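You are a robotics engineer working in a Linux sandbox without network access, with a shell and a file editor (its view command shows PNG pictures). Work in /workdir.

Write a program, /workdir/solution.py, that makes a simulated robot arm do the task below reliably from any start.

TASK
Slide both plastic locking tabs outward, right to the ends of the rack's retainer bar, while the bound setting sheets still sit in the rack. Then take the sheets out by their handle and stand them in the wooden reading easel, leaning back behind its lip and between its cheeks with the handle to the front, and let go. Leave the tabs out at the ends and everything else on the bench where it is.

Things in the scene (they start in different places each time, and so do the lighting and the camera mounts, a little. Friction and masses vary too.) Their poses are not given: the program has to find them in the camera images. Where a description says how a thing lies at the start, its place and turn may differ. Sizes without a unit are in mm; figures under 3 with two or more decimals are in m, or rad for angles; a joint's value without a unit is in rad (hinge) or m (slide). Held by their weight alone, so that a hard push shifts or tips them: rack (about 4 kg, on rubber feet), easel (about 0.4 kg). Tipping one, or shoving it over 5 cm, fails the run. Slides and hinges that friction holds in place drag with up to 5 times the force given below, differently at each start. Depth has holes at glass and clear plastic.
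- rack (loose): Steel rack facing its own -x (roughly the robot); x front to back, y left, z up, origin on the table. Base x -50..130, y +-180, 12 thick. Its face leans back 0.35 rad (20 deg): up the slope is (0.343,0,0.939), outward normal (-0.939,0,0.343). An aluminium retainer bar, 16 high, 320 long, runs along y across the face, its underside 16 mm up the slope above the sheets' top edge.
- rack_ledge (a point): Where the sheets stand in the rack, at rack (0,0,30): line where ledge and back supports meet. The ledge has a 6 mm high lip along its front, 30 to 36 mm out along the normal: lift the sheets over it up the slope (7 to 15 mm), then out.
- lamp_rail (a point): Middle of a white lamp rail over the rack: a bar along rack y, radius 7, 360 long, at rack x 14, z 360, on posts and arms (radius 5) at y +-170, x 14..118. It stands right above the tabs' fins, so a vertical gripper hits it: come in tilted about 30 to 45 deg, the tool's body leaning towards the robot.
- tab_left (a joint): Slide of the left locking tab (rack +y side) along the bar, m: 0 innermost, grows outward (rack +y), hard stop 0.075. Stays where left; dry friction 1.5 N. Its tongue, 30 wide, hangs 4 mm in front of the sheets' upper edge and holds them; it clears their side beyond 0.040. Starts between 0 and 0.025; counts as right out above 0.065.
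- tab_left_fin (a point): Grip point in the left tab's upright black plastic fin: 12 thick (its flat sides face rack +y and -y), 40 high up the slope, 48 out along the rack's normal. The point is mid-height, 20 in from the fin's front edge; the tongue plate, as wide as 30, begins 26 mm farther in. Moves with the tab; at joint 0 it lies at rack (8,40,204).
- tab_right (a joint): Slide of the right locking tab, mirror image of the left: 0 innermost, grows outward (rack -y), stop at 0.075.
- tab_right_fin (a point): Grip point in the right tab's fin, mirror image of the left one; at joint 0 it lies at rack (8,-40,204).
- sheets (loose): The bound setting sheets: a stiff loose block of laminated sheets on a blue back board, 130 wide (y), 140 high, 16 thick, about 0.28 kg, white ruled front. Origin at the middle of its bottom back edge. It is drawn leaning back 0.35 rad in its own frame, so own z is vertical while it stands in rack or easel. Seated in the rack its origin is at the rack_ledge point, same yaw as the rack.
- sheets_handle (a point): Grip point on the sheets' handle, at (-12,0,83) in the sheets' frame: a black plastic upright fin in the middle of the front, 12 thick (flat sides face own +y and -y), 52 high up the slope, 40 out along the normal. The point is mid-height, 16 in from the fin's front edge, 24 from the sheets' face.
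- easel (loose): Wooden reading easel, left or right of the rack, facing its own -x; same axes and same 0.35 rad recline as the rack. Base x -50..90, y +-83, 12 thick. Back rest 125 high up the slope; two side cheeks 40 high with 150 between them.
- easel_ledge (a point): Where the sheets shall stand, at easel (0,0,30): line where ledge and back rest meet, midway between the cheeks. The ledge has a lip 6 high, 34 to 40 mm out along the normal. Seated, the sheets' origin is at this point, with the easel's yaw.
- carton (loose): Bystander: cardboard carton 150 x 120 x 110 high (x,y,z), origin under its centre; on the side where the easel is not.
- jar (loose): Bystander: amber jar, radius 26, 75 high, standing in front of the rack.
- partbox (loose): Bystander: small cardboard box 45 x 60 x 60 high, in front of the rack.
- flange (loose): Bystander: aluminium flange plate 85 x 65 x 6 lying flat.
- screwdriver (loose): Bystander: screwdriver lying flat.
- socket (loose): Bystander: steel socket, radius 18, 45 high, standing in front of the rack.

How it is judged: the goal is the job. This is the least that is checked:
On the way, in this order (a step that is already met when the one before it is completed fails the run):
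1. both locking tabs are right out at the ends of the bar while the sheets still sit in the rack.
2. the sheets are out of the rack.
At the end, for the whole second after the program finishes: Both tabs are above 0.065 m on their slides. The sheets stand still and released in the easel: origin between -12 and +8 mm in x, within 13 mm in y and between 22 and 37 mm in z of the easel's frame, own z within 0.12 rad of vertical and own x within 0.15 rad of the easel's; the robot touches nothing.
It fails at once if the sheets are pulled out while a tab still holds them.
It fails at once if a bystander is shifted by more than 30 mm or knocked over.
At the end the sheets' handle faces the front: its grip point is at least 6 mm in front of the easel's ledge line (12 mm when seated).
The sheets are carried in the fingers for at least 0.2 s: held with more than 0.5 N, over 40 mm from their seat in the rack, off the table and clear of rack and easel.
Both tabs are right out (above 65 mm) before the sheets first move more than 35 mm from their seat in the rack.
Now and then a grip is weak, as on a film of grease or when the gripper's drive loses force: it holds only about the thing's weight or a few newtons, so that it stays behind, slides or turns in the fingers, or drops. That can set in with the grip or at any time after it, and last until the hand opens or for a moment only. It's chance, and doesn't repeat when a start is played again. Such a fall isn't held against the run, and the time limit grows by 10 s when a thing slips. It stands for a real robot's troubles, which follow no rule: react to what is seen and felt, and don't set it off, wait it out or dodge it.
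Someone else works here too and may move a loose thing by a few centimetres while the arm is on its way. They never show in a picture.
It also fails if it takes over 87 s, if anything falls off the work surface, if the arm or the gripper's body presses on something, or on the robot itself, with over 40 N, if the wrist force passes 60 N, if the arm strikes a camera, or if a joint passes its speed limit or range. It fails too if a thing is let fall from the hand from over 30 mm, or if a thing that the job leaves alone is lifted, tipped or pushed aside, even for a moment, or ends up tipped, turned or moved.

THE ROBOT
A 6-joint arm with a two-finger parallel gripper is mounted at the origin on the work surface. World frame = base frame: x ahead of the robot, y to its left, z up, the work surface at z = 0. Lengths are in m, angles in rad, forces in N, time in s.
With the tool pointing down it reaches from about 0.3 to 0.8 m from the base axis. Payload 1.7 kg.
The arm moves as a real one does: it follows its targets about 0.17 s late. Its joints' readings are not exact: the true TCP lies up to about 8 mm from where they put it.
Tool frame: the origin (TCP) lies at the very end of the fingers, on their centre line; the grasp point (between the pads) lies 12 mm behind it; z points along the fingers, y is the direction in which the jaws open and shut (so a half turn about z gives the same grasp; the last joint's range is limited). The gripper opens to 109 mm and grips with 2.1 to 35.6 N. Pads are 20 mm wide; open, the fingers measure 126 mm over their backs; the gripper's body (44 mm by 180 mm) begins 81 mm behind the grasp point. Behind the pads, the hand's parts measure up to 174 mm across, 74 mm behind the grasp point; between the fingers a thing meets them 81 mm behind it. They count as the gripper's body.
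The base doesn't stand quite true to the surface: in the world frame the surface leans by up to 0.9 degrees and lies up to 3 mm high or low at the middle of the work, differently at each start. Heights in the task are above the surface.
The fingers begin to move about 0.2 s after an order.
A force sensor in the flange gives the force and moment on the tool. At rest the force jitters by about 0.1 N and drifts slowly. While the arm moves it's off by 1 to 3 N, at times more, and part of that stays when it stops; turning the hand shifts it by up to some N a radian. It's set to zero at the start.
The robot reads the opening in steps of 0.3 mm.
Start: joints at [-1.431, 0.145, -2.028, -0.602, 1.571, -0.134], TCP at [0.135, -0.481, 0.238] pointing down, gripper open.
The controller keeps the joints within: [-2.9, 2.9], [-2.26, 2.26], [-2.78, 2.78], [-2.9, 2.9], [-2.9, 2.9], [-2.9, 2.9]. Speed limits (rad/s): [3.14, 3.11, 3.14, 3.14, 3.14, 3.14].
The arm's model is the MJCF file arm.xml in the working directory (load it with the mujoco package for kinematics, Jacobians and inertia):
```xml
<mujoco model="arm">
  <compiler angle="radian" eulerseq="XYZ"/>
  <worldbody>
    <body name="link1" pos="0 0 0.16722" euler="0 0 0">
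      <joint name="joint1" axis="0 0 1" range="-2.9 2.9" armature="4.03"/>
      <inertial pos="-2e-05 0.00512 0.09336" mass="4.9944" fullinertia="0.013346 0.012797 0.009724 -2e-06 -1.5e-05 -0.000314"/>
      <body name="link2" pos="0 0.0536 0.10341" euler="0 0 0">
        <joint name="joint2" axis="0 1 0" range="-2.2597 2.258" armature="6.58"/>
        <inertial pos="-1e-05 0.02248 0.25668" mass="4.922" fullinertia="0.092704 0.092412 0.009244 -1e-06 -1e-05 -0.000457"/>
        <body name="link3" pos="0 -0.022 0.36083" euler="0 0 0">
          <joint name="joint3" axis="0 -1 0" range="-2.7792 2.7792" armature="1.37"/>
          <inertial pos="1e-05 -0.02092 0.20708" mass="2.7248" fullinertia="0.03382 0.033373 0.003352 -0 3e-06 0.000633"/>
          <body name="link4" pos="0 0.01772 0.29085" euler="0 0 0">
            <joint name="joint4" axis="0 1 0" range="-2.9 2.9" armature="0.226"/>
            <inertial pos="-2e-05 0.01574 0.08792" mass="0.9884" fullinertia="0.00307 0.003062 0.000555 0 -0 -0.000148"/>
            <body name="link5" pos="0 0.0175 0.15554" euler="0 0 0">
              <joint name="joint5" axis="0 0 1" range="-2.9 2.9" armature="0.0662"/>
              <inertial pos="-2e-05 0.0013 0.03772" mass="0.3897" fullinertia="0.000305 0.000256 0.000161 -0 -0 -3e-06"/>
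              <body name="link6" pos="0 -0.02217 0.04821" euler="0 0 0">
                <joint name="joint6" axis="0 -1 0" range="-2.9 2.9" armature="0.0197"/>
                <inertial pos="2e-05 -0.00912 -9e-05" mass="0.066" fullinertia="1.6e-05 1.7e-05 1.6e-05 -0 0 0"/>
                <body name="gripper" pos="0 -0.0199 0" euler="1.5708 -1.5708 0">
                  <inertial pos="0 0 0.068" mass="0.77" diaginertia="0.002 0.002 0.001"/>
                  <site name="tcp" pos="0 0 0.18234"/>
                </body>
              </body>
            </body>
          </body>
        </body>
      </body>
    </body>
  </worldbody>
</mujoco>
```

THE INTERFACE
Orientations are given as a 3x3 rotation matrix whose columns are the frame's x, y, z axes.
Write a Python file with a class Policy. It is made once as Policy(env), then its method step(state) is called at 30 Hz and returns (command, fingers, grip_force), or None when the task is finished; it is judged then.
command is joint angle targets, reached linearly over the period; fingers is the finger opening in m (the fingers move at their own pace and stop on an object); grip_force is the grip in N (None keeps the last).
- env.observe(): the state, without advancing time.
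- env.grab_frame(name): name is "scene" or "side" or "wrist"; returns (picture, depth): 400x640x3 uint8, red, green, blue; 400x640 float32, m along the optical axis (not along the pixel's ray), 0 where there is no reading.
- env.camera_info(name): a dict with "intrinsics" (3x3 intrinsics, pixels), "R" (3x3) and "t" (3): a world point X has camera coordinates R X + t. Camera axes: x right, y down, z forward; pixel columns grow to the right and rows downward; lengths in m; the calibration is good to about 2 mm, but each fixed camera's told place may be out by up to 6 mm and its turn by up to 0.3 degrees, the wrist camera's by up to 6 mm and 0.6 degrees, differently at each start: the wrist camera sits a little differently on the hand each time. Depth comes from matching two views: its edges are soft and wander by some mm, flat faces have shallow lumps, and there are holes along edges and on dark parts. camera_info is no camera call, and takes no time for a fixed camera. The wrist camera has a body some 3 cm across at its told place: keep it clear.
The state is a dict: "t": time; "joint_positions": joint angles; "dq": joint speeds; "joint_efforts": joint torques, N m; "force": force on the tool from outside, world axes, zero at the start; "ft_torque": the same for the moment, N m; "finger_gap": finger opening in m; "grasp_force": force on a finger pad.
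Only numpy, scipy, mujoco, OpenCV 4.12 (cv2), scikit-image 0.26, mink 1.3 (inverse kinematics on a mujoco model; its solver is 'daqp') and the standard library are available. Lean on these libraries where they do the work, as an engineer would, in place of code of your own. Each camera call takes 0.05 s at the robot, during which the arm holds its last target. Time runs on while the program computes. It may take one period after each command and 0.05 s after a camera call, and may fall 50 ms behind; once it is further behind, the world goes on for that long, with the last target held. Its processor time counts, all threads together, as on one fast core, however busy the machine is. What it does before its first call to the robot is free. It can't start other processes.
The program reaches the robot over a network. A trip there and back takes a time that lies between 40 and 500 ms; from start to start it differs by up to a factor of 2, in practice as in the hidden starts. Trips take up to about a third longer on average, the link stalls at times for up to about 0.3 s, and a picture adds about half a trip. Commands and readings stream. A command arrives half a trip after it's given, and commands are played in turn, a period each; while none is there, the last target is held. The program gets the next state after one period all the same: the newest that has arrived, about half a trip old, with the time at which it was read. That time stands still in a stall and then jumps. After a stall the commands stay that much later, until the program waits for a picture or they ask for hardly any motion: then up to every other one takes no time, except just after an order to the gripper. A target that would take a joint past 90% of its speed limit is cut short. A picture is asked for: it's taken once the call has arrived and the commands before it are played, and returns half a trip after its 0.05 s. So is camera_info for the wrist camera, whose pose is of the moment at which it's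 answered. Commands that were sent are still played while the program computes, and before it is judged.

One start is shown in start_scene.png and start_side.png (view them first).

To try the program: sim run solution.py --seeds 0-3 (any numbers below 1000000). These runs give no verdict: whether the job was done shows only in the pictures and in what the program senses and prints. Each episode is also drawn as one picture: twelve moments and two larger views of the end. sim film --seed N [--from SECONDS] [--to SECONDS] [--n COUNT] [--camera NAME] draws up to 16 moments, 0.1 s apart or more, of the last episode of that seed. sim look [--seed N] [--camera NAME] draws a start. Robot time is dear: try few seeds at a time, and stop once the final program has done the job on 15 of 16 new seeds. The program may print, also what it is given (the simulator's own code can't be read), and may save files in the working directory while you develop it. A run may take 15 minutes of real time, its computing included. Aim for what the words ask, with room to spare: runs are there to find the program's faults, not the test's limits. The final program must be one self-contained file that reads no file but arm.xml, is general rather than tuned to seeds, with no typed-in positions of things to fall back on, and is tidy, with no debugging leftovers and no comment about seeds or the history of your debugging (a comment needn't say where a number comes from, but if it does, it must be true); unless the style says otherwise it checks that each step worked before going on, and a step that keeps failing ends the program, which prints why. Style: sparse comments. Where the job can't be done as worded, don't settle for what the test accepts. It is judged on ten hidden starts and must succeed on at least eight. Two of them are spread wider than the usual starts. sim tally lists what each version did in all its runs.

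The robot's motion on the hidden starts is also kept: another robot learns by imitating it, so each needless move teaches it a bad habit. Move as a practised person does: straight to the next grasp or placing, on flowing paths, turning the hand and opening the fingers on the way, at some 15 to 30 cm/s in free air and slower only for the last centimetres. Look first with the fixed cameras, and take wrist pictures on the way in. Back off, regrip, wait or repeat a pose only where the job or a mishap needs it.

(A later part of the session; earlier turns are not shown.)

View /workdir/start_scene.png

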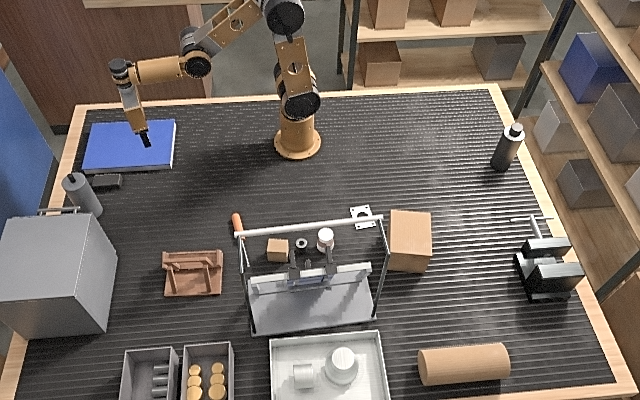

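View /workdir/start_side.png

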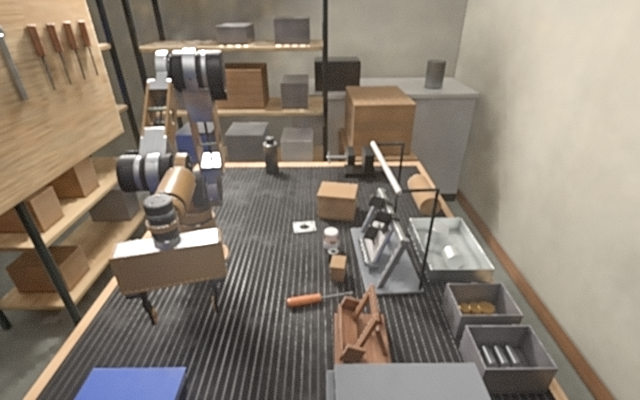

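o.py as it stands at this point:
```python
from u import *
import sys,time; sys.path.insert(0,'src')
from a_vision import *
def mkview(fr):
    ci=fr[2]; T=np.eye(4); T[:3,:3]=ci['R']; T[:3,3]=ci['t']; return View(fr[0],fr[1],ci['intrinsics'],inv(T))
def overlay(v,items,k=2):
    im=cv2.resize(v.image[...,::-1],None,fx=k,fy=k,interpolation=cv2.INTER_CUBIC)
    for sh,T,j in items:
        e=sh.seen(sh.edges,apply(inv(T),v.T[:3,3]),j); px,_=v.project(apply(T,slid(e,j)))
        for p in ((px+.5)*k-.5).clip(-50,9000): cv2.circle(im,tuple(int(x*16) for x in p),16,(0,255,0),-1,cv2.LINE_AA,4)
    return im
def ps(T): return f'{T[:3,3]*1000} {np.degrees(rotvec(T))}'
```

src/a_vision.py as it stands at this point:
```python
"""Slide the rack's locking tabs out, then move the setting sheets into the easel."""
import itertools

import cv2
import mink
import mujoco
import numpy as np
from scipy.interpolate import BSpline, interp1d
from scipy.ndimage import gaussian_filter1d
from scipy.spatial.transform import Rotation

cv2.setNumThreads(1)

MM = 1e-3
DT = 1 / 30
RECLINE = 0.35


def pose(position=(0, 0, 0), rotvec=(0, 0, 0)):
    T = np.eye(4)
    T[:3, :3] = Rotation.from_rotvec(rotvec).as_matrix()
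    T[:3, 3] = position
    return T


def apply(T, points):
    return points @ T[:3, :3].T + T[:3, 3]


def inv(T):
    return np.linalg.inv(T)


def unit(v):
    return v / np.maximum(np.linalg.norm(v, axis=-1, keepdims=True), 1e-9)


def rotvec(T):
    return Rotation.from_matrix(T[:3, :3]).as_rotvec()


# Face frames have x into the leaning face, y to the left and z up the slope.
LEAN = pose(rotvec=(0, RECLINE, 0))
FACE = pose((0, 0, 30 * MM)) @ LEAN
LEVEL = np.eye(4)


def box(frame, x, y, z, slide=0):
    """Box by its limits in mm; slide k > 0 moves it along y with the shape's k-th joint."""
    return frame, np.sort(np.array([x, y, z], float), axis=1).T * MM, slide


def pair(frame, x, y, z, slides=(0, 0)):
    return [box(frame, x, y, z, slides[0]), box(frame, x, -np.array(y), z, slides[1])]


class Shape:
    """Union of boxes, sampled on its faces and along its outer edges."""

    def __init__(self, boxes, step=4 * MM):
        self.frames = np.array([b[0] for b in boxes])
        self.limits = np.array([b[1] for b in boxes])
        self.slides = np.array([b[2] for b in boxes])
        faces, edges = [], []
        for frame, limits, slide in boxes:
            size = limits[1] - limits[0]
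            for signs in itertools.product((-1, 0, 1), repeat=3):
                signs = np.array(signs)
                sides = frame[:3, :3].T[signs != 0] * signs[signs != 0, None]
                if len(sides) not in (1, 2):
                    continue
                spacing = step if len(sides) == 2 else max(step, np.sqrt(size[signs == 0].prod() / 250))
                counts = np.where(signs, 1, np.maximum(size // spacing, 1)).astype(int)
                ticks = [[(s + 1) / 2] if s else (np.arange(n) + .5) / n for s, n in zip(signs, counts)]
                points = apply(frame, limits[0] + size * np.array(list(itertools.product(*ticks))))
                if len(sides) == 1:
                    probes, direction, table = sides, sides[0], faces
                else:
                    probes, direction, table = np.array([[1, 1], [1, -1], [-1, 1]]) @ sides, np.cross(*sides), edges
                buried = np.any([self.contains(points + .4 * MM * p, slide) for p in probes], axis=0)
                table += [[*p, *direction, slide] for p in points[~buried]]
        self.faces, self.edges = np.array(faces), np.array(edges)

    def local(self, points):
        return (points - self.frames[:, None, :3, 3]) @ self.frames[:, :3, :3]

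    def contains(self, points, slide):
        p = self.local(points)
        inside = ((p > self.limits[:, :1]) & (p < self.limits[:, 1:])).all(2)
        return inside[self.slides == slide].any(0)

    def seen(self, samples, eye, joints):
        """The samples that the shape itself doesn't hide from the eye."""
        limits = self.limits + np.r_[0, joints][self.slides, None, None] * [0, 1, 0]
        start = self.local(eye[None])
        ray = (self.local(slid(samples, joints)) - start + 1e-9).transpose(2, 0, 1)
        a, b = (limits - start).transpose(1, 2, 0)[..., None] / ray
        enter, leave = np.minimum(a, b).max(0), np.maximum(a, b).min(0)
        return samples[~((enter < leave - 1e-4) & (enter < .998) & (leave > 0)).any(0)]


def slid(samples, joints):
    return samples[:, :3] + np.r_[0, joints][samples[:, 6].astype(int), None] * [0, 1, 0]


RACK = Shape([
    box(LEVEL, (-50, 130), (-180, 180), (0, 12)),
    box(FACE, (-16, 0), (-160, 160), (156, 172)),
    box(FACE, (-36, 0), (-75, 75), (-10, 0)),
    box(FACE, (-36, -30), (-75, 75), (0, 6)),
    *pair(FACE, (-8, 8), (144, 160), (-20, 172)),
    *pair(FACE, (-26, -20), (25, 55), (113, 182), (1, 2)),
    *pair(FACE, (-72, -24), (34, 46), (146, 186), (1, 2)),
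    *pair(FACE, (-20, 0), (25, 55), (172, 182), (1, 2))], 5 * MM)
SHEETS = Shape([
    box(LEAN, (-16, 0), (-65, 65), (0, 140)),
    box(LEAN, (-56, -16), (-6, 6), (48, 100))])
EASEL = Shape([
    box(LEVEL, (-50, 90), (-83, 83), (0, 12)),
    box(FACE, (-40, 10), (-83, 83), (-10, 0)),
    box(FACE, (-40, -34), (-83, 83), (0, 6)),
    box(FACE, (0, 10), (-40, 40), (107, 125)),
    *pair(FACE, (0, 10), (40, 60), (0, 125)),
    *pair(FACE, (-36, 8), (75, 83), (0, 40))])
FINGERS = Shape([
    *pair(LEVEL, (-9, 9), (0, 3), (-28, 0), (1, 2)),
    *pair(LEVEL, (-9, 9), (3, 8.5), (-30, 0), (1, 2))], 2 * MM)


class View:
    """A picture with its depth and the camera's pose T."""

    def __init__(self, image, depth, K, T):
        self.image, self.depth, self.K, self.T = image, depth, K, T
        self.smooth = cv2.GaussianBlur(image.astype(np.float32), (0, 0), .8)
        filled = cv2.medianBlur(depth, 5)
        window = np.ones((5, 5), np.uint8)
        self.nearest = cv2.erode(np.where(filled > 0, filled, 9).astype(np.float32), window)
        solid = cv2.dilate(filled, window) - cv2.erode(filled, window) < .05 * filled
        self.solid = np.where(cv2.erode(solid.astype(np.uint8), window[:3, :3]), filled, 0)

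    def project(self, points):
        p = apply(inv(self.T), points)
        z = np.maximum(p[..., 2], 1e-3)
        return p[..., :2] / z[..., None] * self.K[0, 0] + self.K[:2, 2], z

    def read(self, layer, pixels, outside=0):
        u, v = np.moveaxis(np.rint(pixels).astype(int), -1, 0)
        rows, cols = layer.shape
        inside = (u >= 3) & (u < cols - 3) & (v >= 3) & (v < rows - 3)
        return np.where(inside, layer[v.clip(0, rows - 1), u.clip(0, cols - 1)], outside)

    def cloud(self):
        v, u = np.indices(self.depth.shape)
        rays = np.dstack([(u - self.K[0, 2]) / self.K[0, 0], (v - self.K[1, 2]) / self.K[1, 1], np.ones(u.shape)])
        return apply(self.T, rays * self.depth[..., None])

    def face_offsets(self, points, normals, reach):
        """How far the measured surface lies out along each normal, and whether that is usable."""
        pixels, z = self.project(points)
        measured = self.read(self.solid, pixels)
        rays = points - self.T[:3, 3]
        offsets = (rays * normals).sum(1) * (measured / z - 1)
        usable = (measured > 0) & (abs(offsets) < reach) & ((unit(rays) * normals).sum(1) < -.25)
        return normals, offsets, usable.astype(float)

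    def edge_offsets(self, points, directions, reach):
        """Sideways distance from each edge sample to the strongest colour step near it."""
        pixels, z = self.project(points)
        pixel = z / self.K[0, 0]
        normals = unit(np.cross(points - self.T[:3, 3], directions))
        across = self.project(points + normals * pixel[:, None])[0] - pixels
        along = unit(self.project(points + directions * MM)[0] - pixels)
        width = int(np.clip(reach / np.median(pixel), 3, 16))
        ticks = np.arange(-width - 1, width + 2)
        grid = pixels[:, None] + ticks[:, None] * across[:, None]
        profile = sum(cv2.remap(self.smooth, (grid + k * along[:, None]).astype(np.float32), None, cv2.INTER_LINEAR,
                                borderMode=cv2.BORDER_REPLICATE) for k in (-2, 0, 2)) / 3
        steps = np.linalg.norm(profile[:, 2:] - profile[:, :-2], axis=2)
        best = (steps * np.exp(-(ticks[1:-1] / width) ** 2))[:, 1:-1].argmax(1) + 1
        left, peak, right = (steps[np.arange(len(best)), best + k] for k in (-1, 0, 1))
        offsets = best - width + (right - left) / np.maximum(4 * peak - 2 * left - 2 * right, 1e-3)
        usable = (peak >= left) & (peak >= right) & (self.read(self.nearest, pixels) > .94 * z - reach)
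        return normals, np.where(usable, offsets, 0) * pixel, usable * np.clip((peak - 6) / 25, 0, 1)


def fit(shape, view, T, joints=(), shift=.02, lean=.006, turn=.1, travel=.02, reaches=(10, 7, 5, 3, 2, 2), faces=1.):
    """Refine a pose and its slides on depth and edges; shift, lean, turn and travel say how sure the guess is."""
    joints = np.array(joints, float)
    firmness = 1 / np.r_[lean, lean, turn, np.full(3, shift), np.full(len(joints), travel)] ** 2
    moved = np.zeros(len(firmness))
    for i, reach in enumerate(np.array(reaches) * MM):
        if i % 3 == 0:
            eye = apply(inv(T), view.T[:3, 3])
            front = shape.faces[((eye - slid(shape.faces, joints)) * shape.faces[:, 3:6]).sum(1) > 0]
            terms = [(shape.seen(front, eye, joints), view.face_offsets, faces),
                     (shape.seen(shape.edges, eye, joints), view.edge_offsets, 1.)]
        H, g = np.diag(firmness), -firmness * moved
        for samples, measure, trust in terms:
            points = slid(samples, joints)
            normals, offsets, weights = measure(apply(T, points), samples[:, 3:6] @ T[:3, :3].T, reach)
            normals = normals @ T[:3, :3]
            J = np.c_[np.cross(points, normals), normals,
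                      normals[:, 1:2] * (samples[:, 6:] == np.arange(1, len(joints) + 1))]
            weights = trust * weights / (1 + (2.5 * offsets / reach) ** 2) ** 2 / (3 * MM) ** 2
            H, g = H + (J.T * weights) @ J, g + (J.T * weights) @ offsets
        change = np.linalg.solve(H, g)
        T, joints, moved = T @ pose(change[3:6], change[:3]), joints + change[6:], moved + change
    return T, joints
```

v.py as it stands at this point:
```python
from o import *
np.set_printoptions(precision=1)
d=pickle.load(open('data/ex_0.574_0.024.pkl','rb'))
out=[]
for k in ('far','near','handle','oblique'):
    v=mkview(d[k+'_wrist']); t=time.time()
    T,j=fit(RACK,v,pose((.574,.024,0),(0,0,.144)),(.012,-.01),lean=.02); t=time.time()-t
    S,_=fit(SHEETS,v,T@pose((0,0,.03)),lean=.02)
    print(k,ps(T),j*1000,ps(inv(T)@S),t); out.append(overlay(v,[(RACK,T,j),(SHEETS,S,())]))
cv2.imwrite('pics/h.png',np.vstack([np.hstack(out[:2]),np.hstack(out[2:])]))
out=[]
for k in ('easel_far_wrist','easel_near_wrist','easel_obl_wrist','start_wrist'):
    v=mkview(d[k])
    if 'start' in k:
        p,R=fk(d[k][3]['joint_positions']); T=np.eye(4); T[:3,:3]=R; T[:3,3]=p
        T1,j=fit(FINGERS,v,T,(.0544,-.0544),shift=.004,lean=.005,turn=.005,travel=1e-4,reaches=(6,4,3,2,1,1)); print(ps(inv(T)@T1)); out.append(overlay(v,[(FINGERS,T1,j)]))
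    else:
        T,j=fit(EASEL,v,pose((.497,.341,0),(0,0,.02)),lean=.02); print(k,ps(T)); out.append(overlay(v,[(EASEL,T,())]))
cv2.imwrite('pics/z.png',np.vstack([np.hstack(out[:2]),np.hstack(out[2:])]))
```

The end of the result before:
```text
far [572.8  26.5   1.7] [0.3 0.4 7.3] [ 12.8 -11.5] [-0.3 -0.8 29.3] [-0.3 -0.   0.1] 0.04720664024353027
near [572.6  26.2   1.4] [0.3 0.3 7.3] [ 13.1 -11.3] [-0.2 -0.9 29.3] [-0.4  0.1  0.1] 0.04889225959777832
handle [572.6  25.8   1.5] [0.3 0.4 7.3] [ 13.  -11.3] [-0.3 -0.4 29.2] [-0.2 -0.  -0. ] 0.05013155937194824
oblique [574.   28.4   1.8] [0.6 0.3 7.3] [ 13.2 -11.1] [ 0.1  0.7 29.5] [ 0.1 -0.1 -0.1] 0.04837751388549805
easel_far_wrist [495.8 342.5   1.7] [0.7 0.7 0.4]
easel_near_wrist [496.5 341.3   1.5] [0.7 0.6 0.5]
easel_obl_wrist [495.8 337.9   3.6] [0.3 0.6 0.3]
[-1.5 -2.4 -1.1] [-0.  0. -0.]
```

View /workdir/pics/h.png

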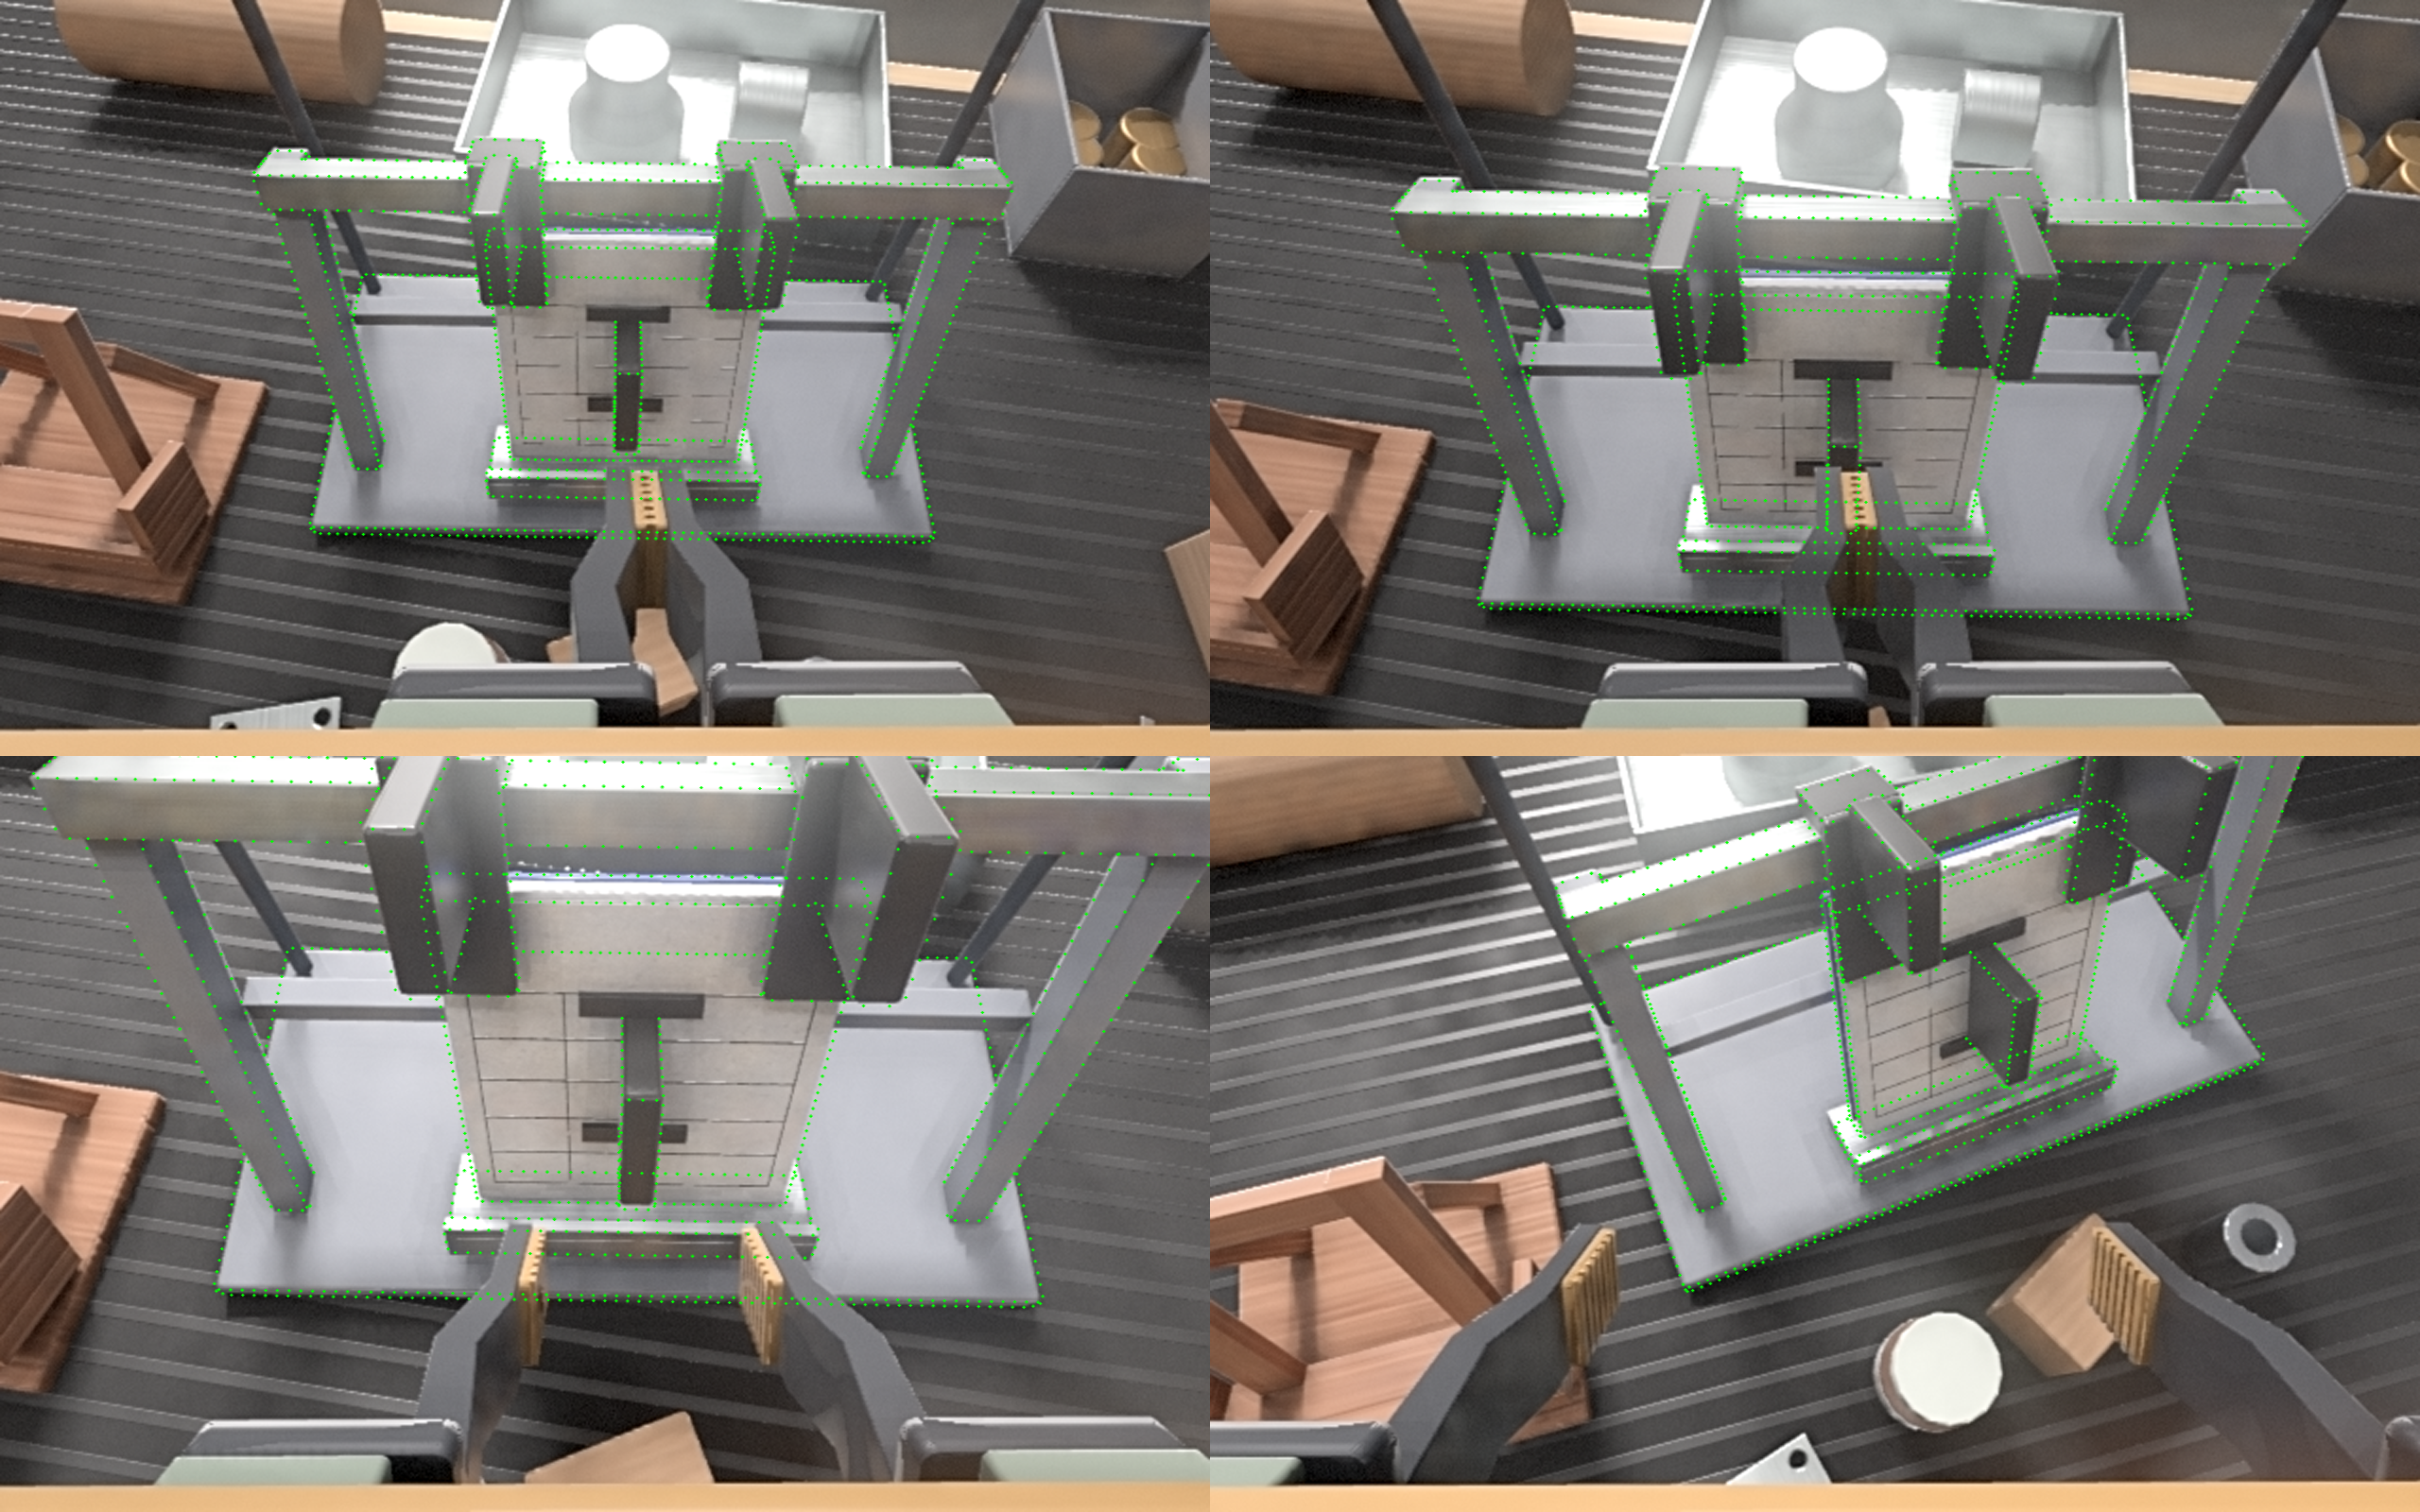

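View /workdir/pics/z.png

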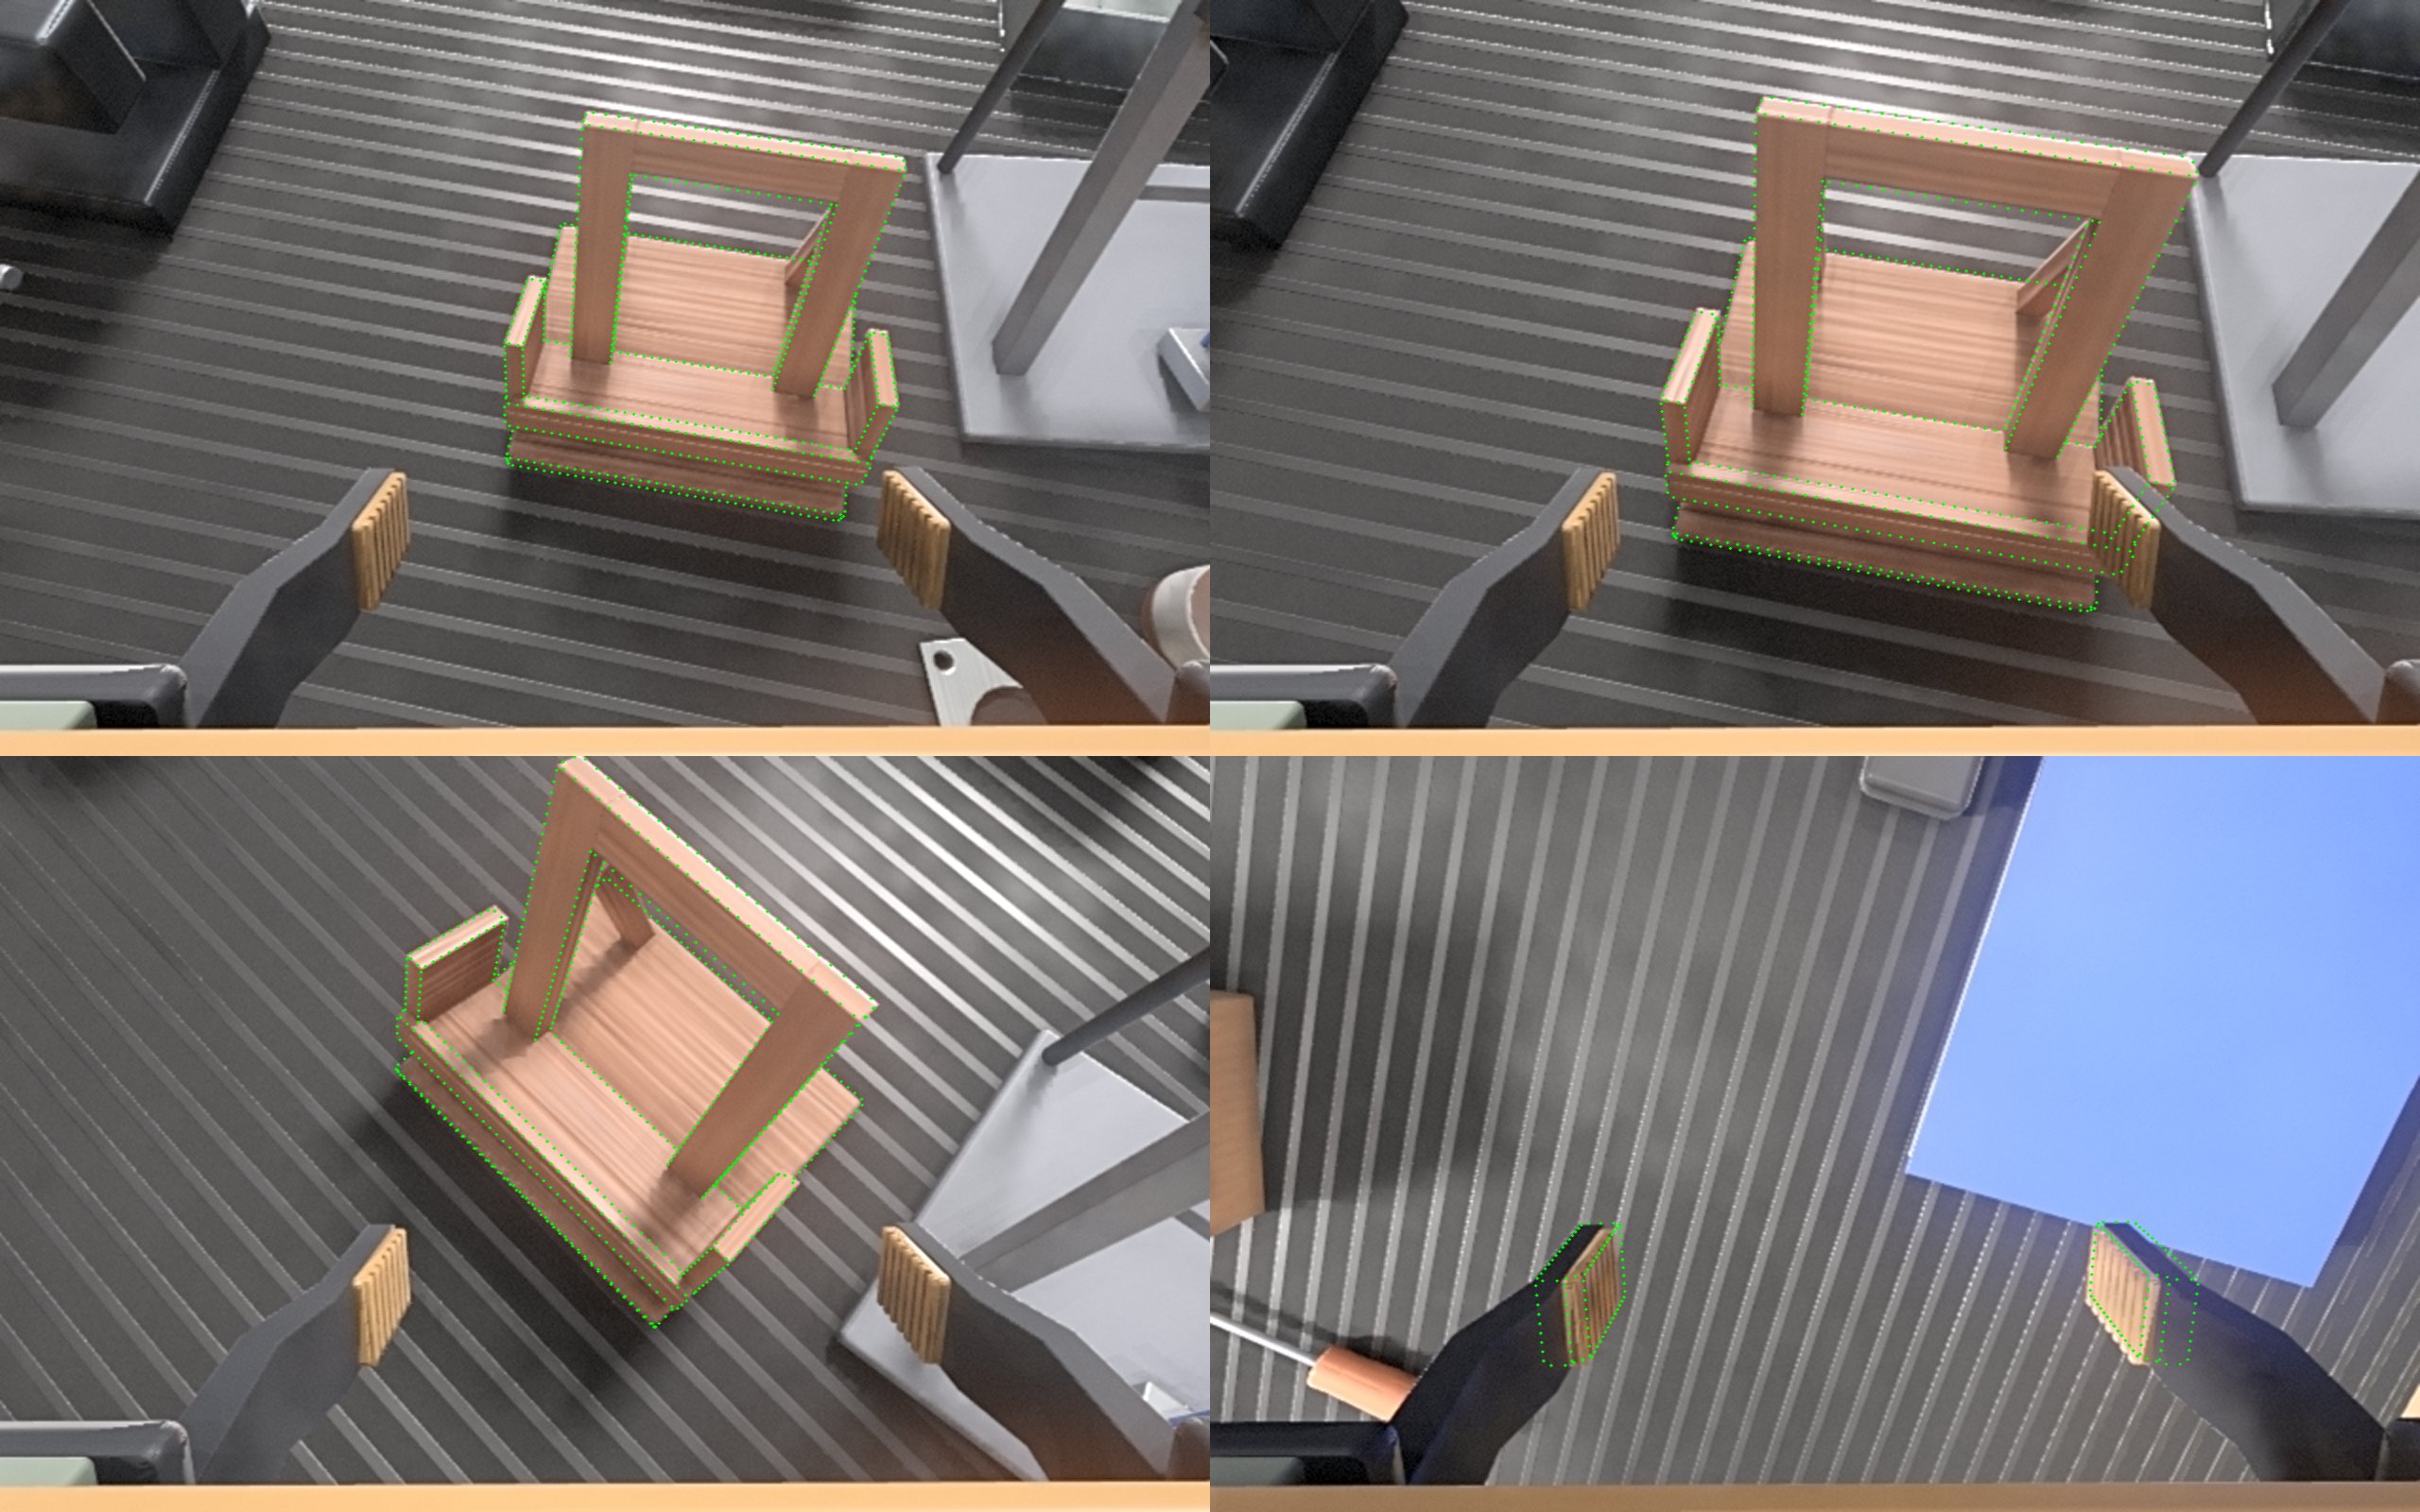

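```bash
cd /workdir; cat > v.py <<'E'
from o import *
np.set_printoptions(precision=1)
D=starts()
A=np.full((1100,1500,3),255,np.uint8); B=np.full((1100,500,3),255,np.uint8)
for I in (A,B): I[::50]=220; I[:,::50]=220; I[100]=0
offs=[];Qs=[]
for d in D:
    v=mkview(d['wrist']); p,R=fk(d['state']['joint_positions']); P=v.cloud(); s=(v.solid>0)&(v.depth>0)&(v.depth<.2); Q=(P[s]-p)@R*1000; C=v.image[s]
    o=np.zeros(3)
    for it in range(4):
        q=Q-o; m=(q[:,2]<-14)&(q[:,2]>-22)&(abs(q[:,0])<4)
        yl,yr=np.median(q[m&(q[:,1]>0),1]),np.median(q[m&(q[:,1]<0),1]); o[1]+=(yl+yr)/2
        m=(q[:,2]<-45)&(q[:,2]>-70)&(abs(q[:,1])>62)&(q[:,0]>3); o[0]+=np.median(q[m,0])-9
        m=(q[:,2]<-80)&(q[:,0]>13)&(abs(q[:,1])<25); 
        m=(abs(q[:,2]+29)<6)&(abs(abs(q[:,1])-56)<.6)&(abs(q[:,0])<6); o[2]+=np.median(q[m,2])+29
    print(o,yl-yr); offs.append(o); Qs.append((Q-o,C))
print(np.mean(offs,0))
for q,C in Qs:
    for I,a,c in((A,1,750),(B,0,200)):
        i=(100-q[:,2]*10).astype(int); j=(c+q[:,a]*10).astype(int); s=(i>=0)&(i<1100)&(j>=0)&(j<I.shape[1]); I[i[s],j[s]]=C[s]
cv2.imwrite('pics/h.png',np.hstack([A,B])[...,::-1])
E
python v.py
```

View /workdir/pics/h.png

```text
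[nan nan nan] nan
[-2.2  2.9 -2.9] 108.12314873512949
[5.  2.3 1.8] 108.83780319609195
[ 0.8  0.6 -1.8] 109.43441007286967
[2.  0.9 4.3] 109.21977136603022
[-3.6  1.6 -0. ] 108.45010574266865
[ 0.6  2.5 -5.9] 108.45770070177807
[-0.1 -1.1 -2.5] 108.77190926252405
[ 0.7 -0.7 -0.6] 109.56809710834546
[ 0.6  3.  -2.2] 108.29124245984299
[-2.6 -2.7  3.1] 109.44626616774474
[-3.7  2.6  1.8] 109.02562750923354
[nan nan nan]
numpy/_core/fromnumeric.py:3860: RuntimeWarning: Mean of empty slice.
  return _methods._mean(a, axis=axis, dtype=dtype,
numpy/_core/_methods.py:144: RuntimeWarning: invalid value encountered in scalar divide
  ret = ret.dtype.type(ret / rcount)
/workdir/v.py:20: RuntimeWarning: invalid value encountered in cast
  i=(100-q[:,2]*10).astype(int); j=(c+q[:,a]*10).astype(int); s=(i>=0)&(i<1100)&(j>=0)&(j<I.shape[1]); I[i[s],j[s]]=C[s]
```

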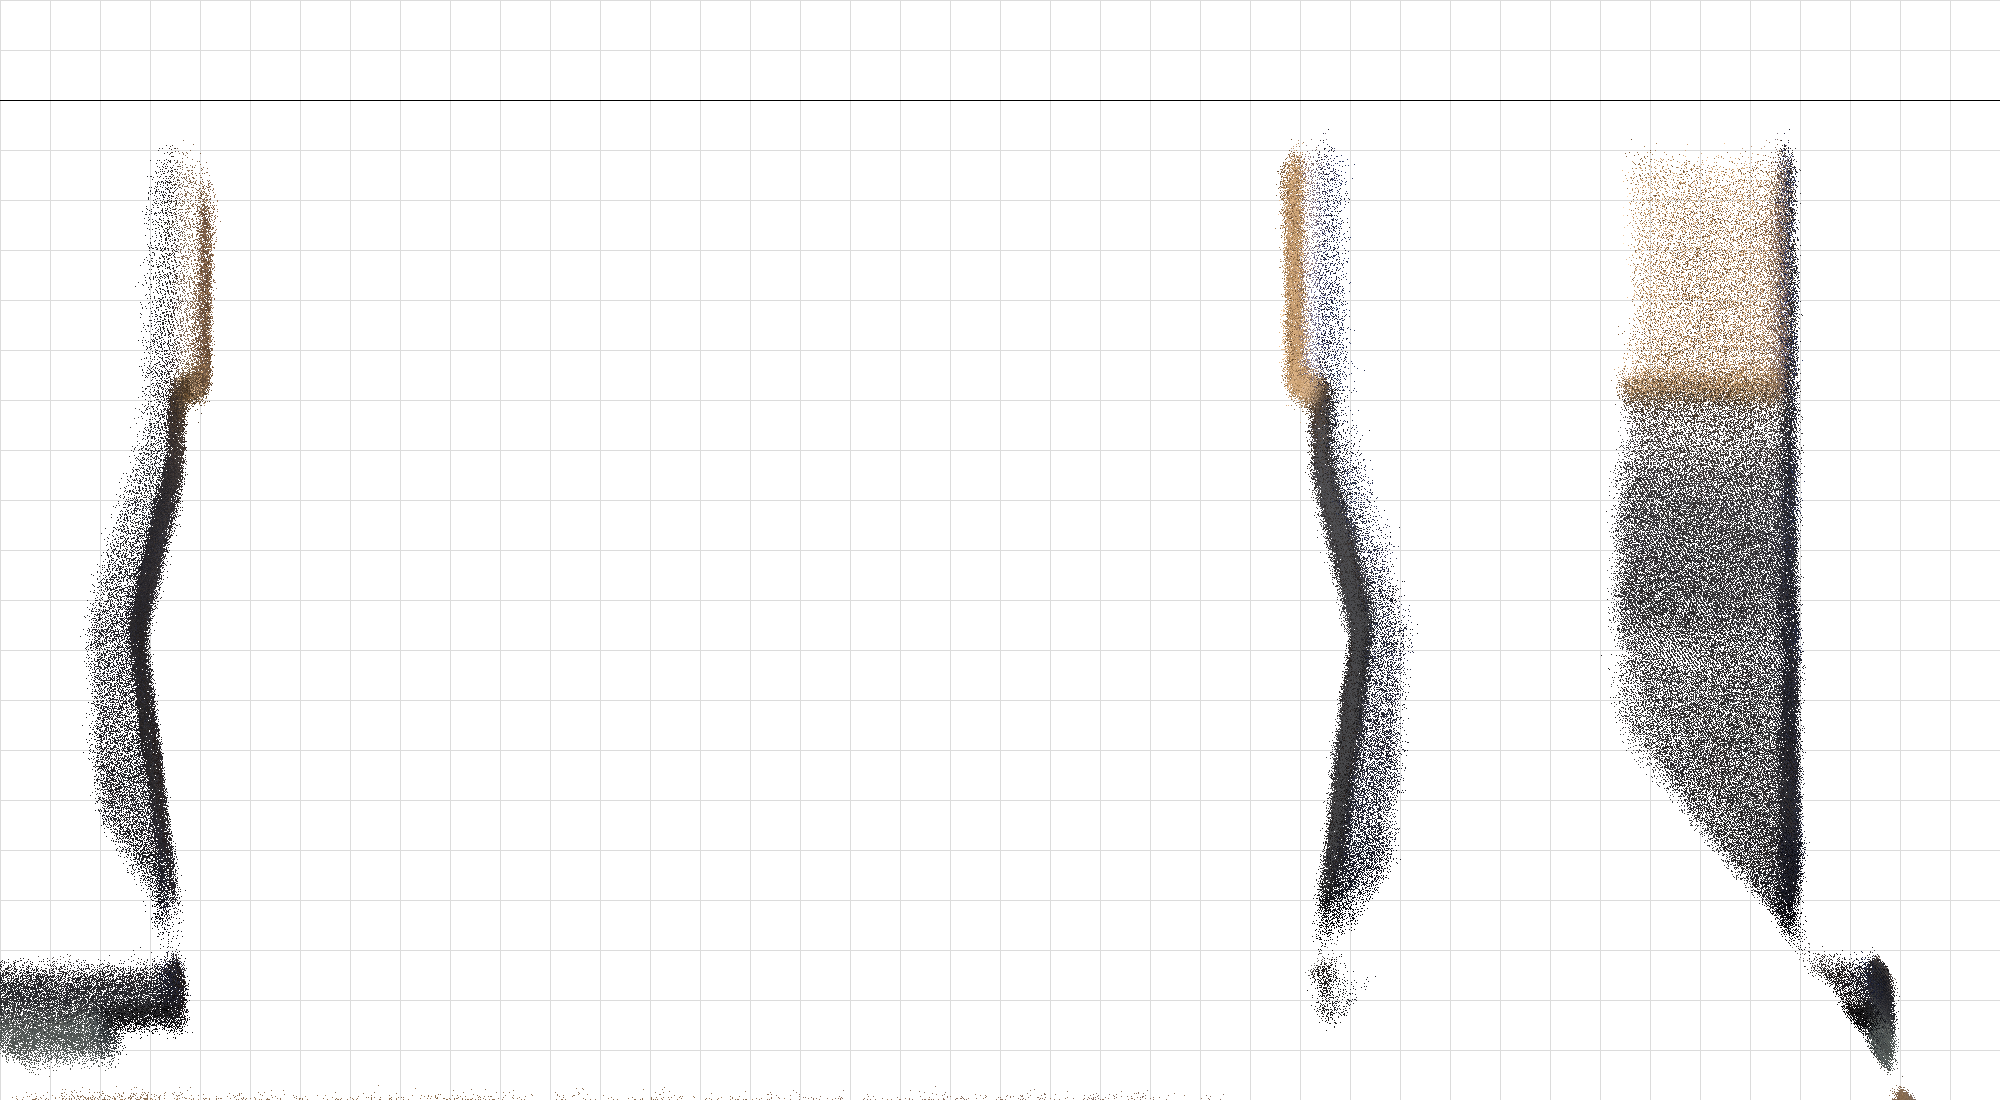

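```bash
cd /workdir; python - <<'E'
s=open('src/a_vision.py').read()
s=s.replace('''    *pair(LEVEL, (-9, 9), (0, 3), (-28, 0), (1, 2)),
    *pair(LEVEL, (-9, 9), (3, 8.5), (-30, 0), (1, 2))], 2 * MM)''','''    *pair(LEVEL, (-9, 9), (0, 2.7), (-29, -1), (1, 2)),
    *pair(LEVEL, (-9, 9), (2.7, 8.5), (-35, 0), (1, 2)),
    *[box(pose((0, side * y * MM, z * MM), (side * bend, 0, 0)), (-9, 9), (0, side * 6.5), (-length, 0), slide)
      for side, slide in ((1, 1), (-1, 2))
      for y, z, bend, length in ((2.7, -35, .21, 19), (6.7, -53, -.13, 28))]], 2 * MM)''')
s=s.replace("faces=1.):","trust=(1, 1)):").replace("view.face_offsets, faces)","view.face_offsets)").replace("view.edge_offsets, 1.)","view.edge_offsets)").replace("for samples, measure, trust in terms:","for (samples, measure), share in zip(terms, trust):").replace("trust * weights","share * weights")
open('src/a_vision.py','w').write(s)
E
cat > v.py <<'E'
from o import *
np.set_printoptions(precision=1)
out=[];O=[]
for d in starts():
    v=mkview(d['wrist']); p,R=fk(d['state']['joint_positions']); T=np.eye(4); T[:3,:3]=R; T[:3,3]=p
    t=time.time()
    T1,j=fit(FINGERS,v,T,(.0544,-.0544),shift=.004,lean=.002,turn=.002,travel=1e-4,reaches=(15,10,8,5,4,3),trust=(1,0))
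    T2,j=fit(FINGERS,v,T1,(.0544,-.0544),shift=.004,lean=.004,turn=.004,travel=1e-4,reaches=(2,1.5,1.5))
    print(ps(inv(T)@T1),ps(inv(T)@T2),time.time()-t); O.append((inv(T)@T2)[:3,3]*1000); im=overlay(v,[(FINGERS,T2,j)],3); out.append(np.hstack([im[660:1060,460:720],im[660:1060,1330:1600]]))
print(np.mean(O,0))
cv2.imwrite('pics/z.png',np.vstack([np.hstack(out[i:i+4]) for i in (0,4,8)]))
E
python v.py
```

View /workdir/pics/z.png

```text
[-1.1 -3.3 -2. ] [ 0. -0. -0.] [-1.2 -3.4 -2. ] [ 0. -0. -0.] 0.04027438163757324
[-2.4  2.7 -2.5] [ 0. -0.  0.] [-2.3  2.7 -2.5] [ 0.1 -0.  -0. ] 0.03866147994995117
[4.9 2.3 2.1] [ 0. -0.  0.] [4.9 2.3 2.2] [ 0.  -0.   0.1] 0.03865623474121094
[ 0.7  1.1 -2. ] [ 0. -0.  0.] [ 0.7  1.  -2.1] [ 0.1 -0.   0.1] 0.03828716278076172
[2.1 0.9 4.3] [-0. -0. -0.] [2.1 0.9 4.4] [ 0. -0. -0.] 0.03780937194824219
[-3.7  1.4  0.2] [-0. -0.  0.] [-3.8  1.5  0.2] [-0.1 -0.   0.1] 0.038724422454833984
[ 0.7  2.5 -5.3] [ 0. -0. -0.] [ 0.6  2.5 -5.4] [ 0. -0. -0.] 0.03845548629760742
[-0.4 -1.3 -2. ] [-0. -0.  0.] [-0.5 -1.3 -2.1] [-0.1 -0.   0.1] 0.03796720504760742
[ 0.5 -0.8 -0.8] [-0. -0. -0.] [ 0.5 -0.8 -0.9] [-0.  -0.  -0.1] 0.03723549842834473
[ 0.7  2.9 -2. ] [ 0. -0.  0.] [ 0.7  2.9 -2. ] [-0. -0.  0.] 0.03834390640258789
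[-2.6 -2.9  2.9] [ 0. -0. -0.] [-2.6 -3.   3. ] [ 0. -0. -0.] 0.03683757781982422
[-3.9  2.5  2. ] [-0. -0.  0.] [-4.   2.5  2.1] [-0.  -0.   0.1] 0.036055564880371094
[-0.4  0.7 -0.4]
```

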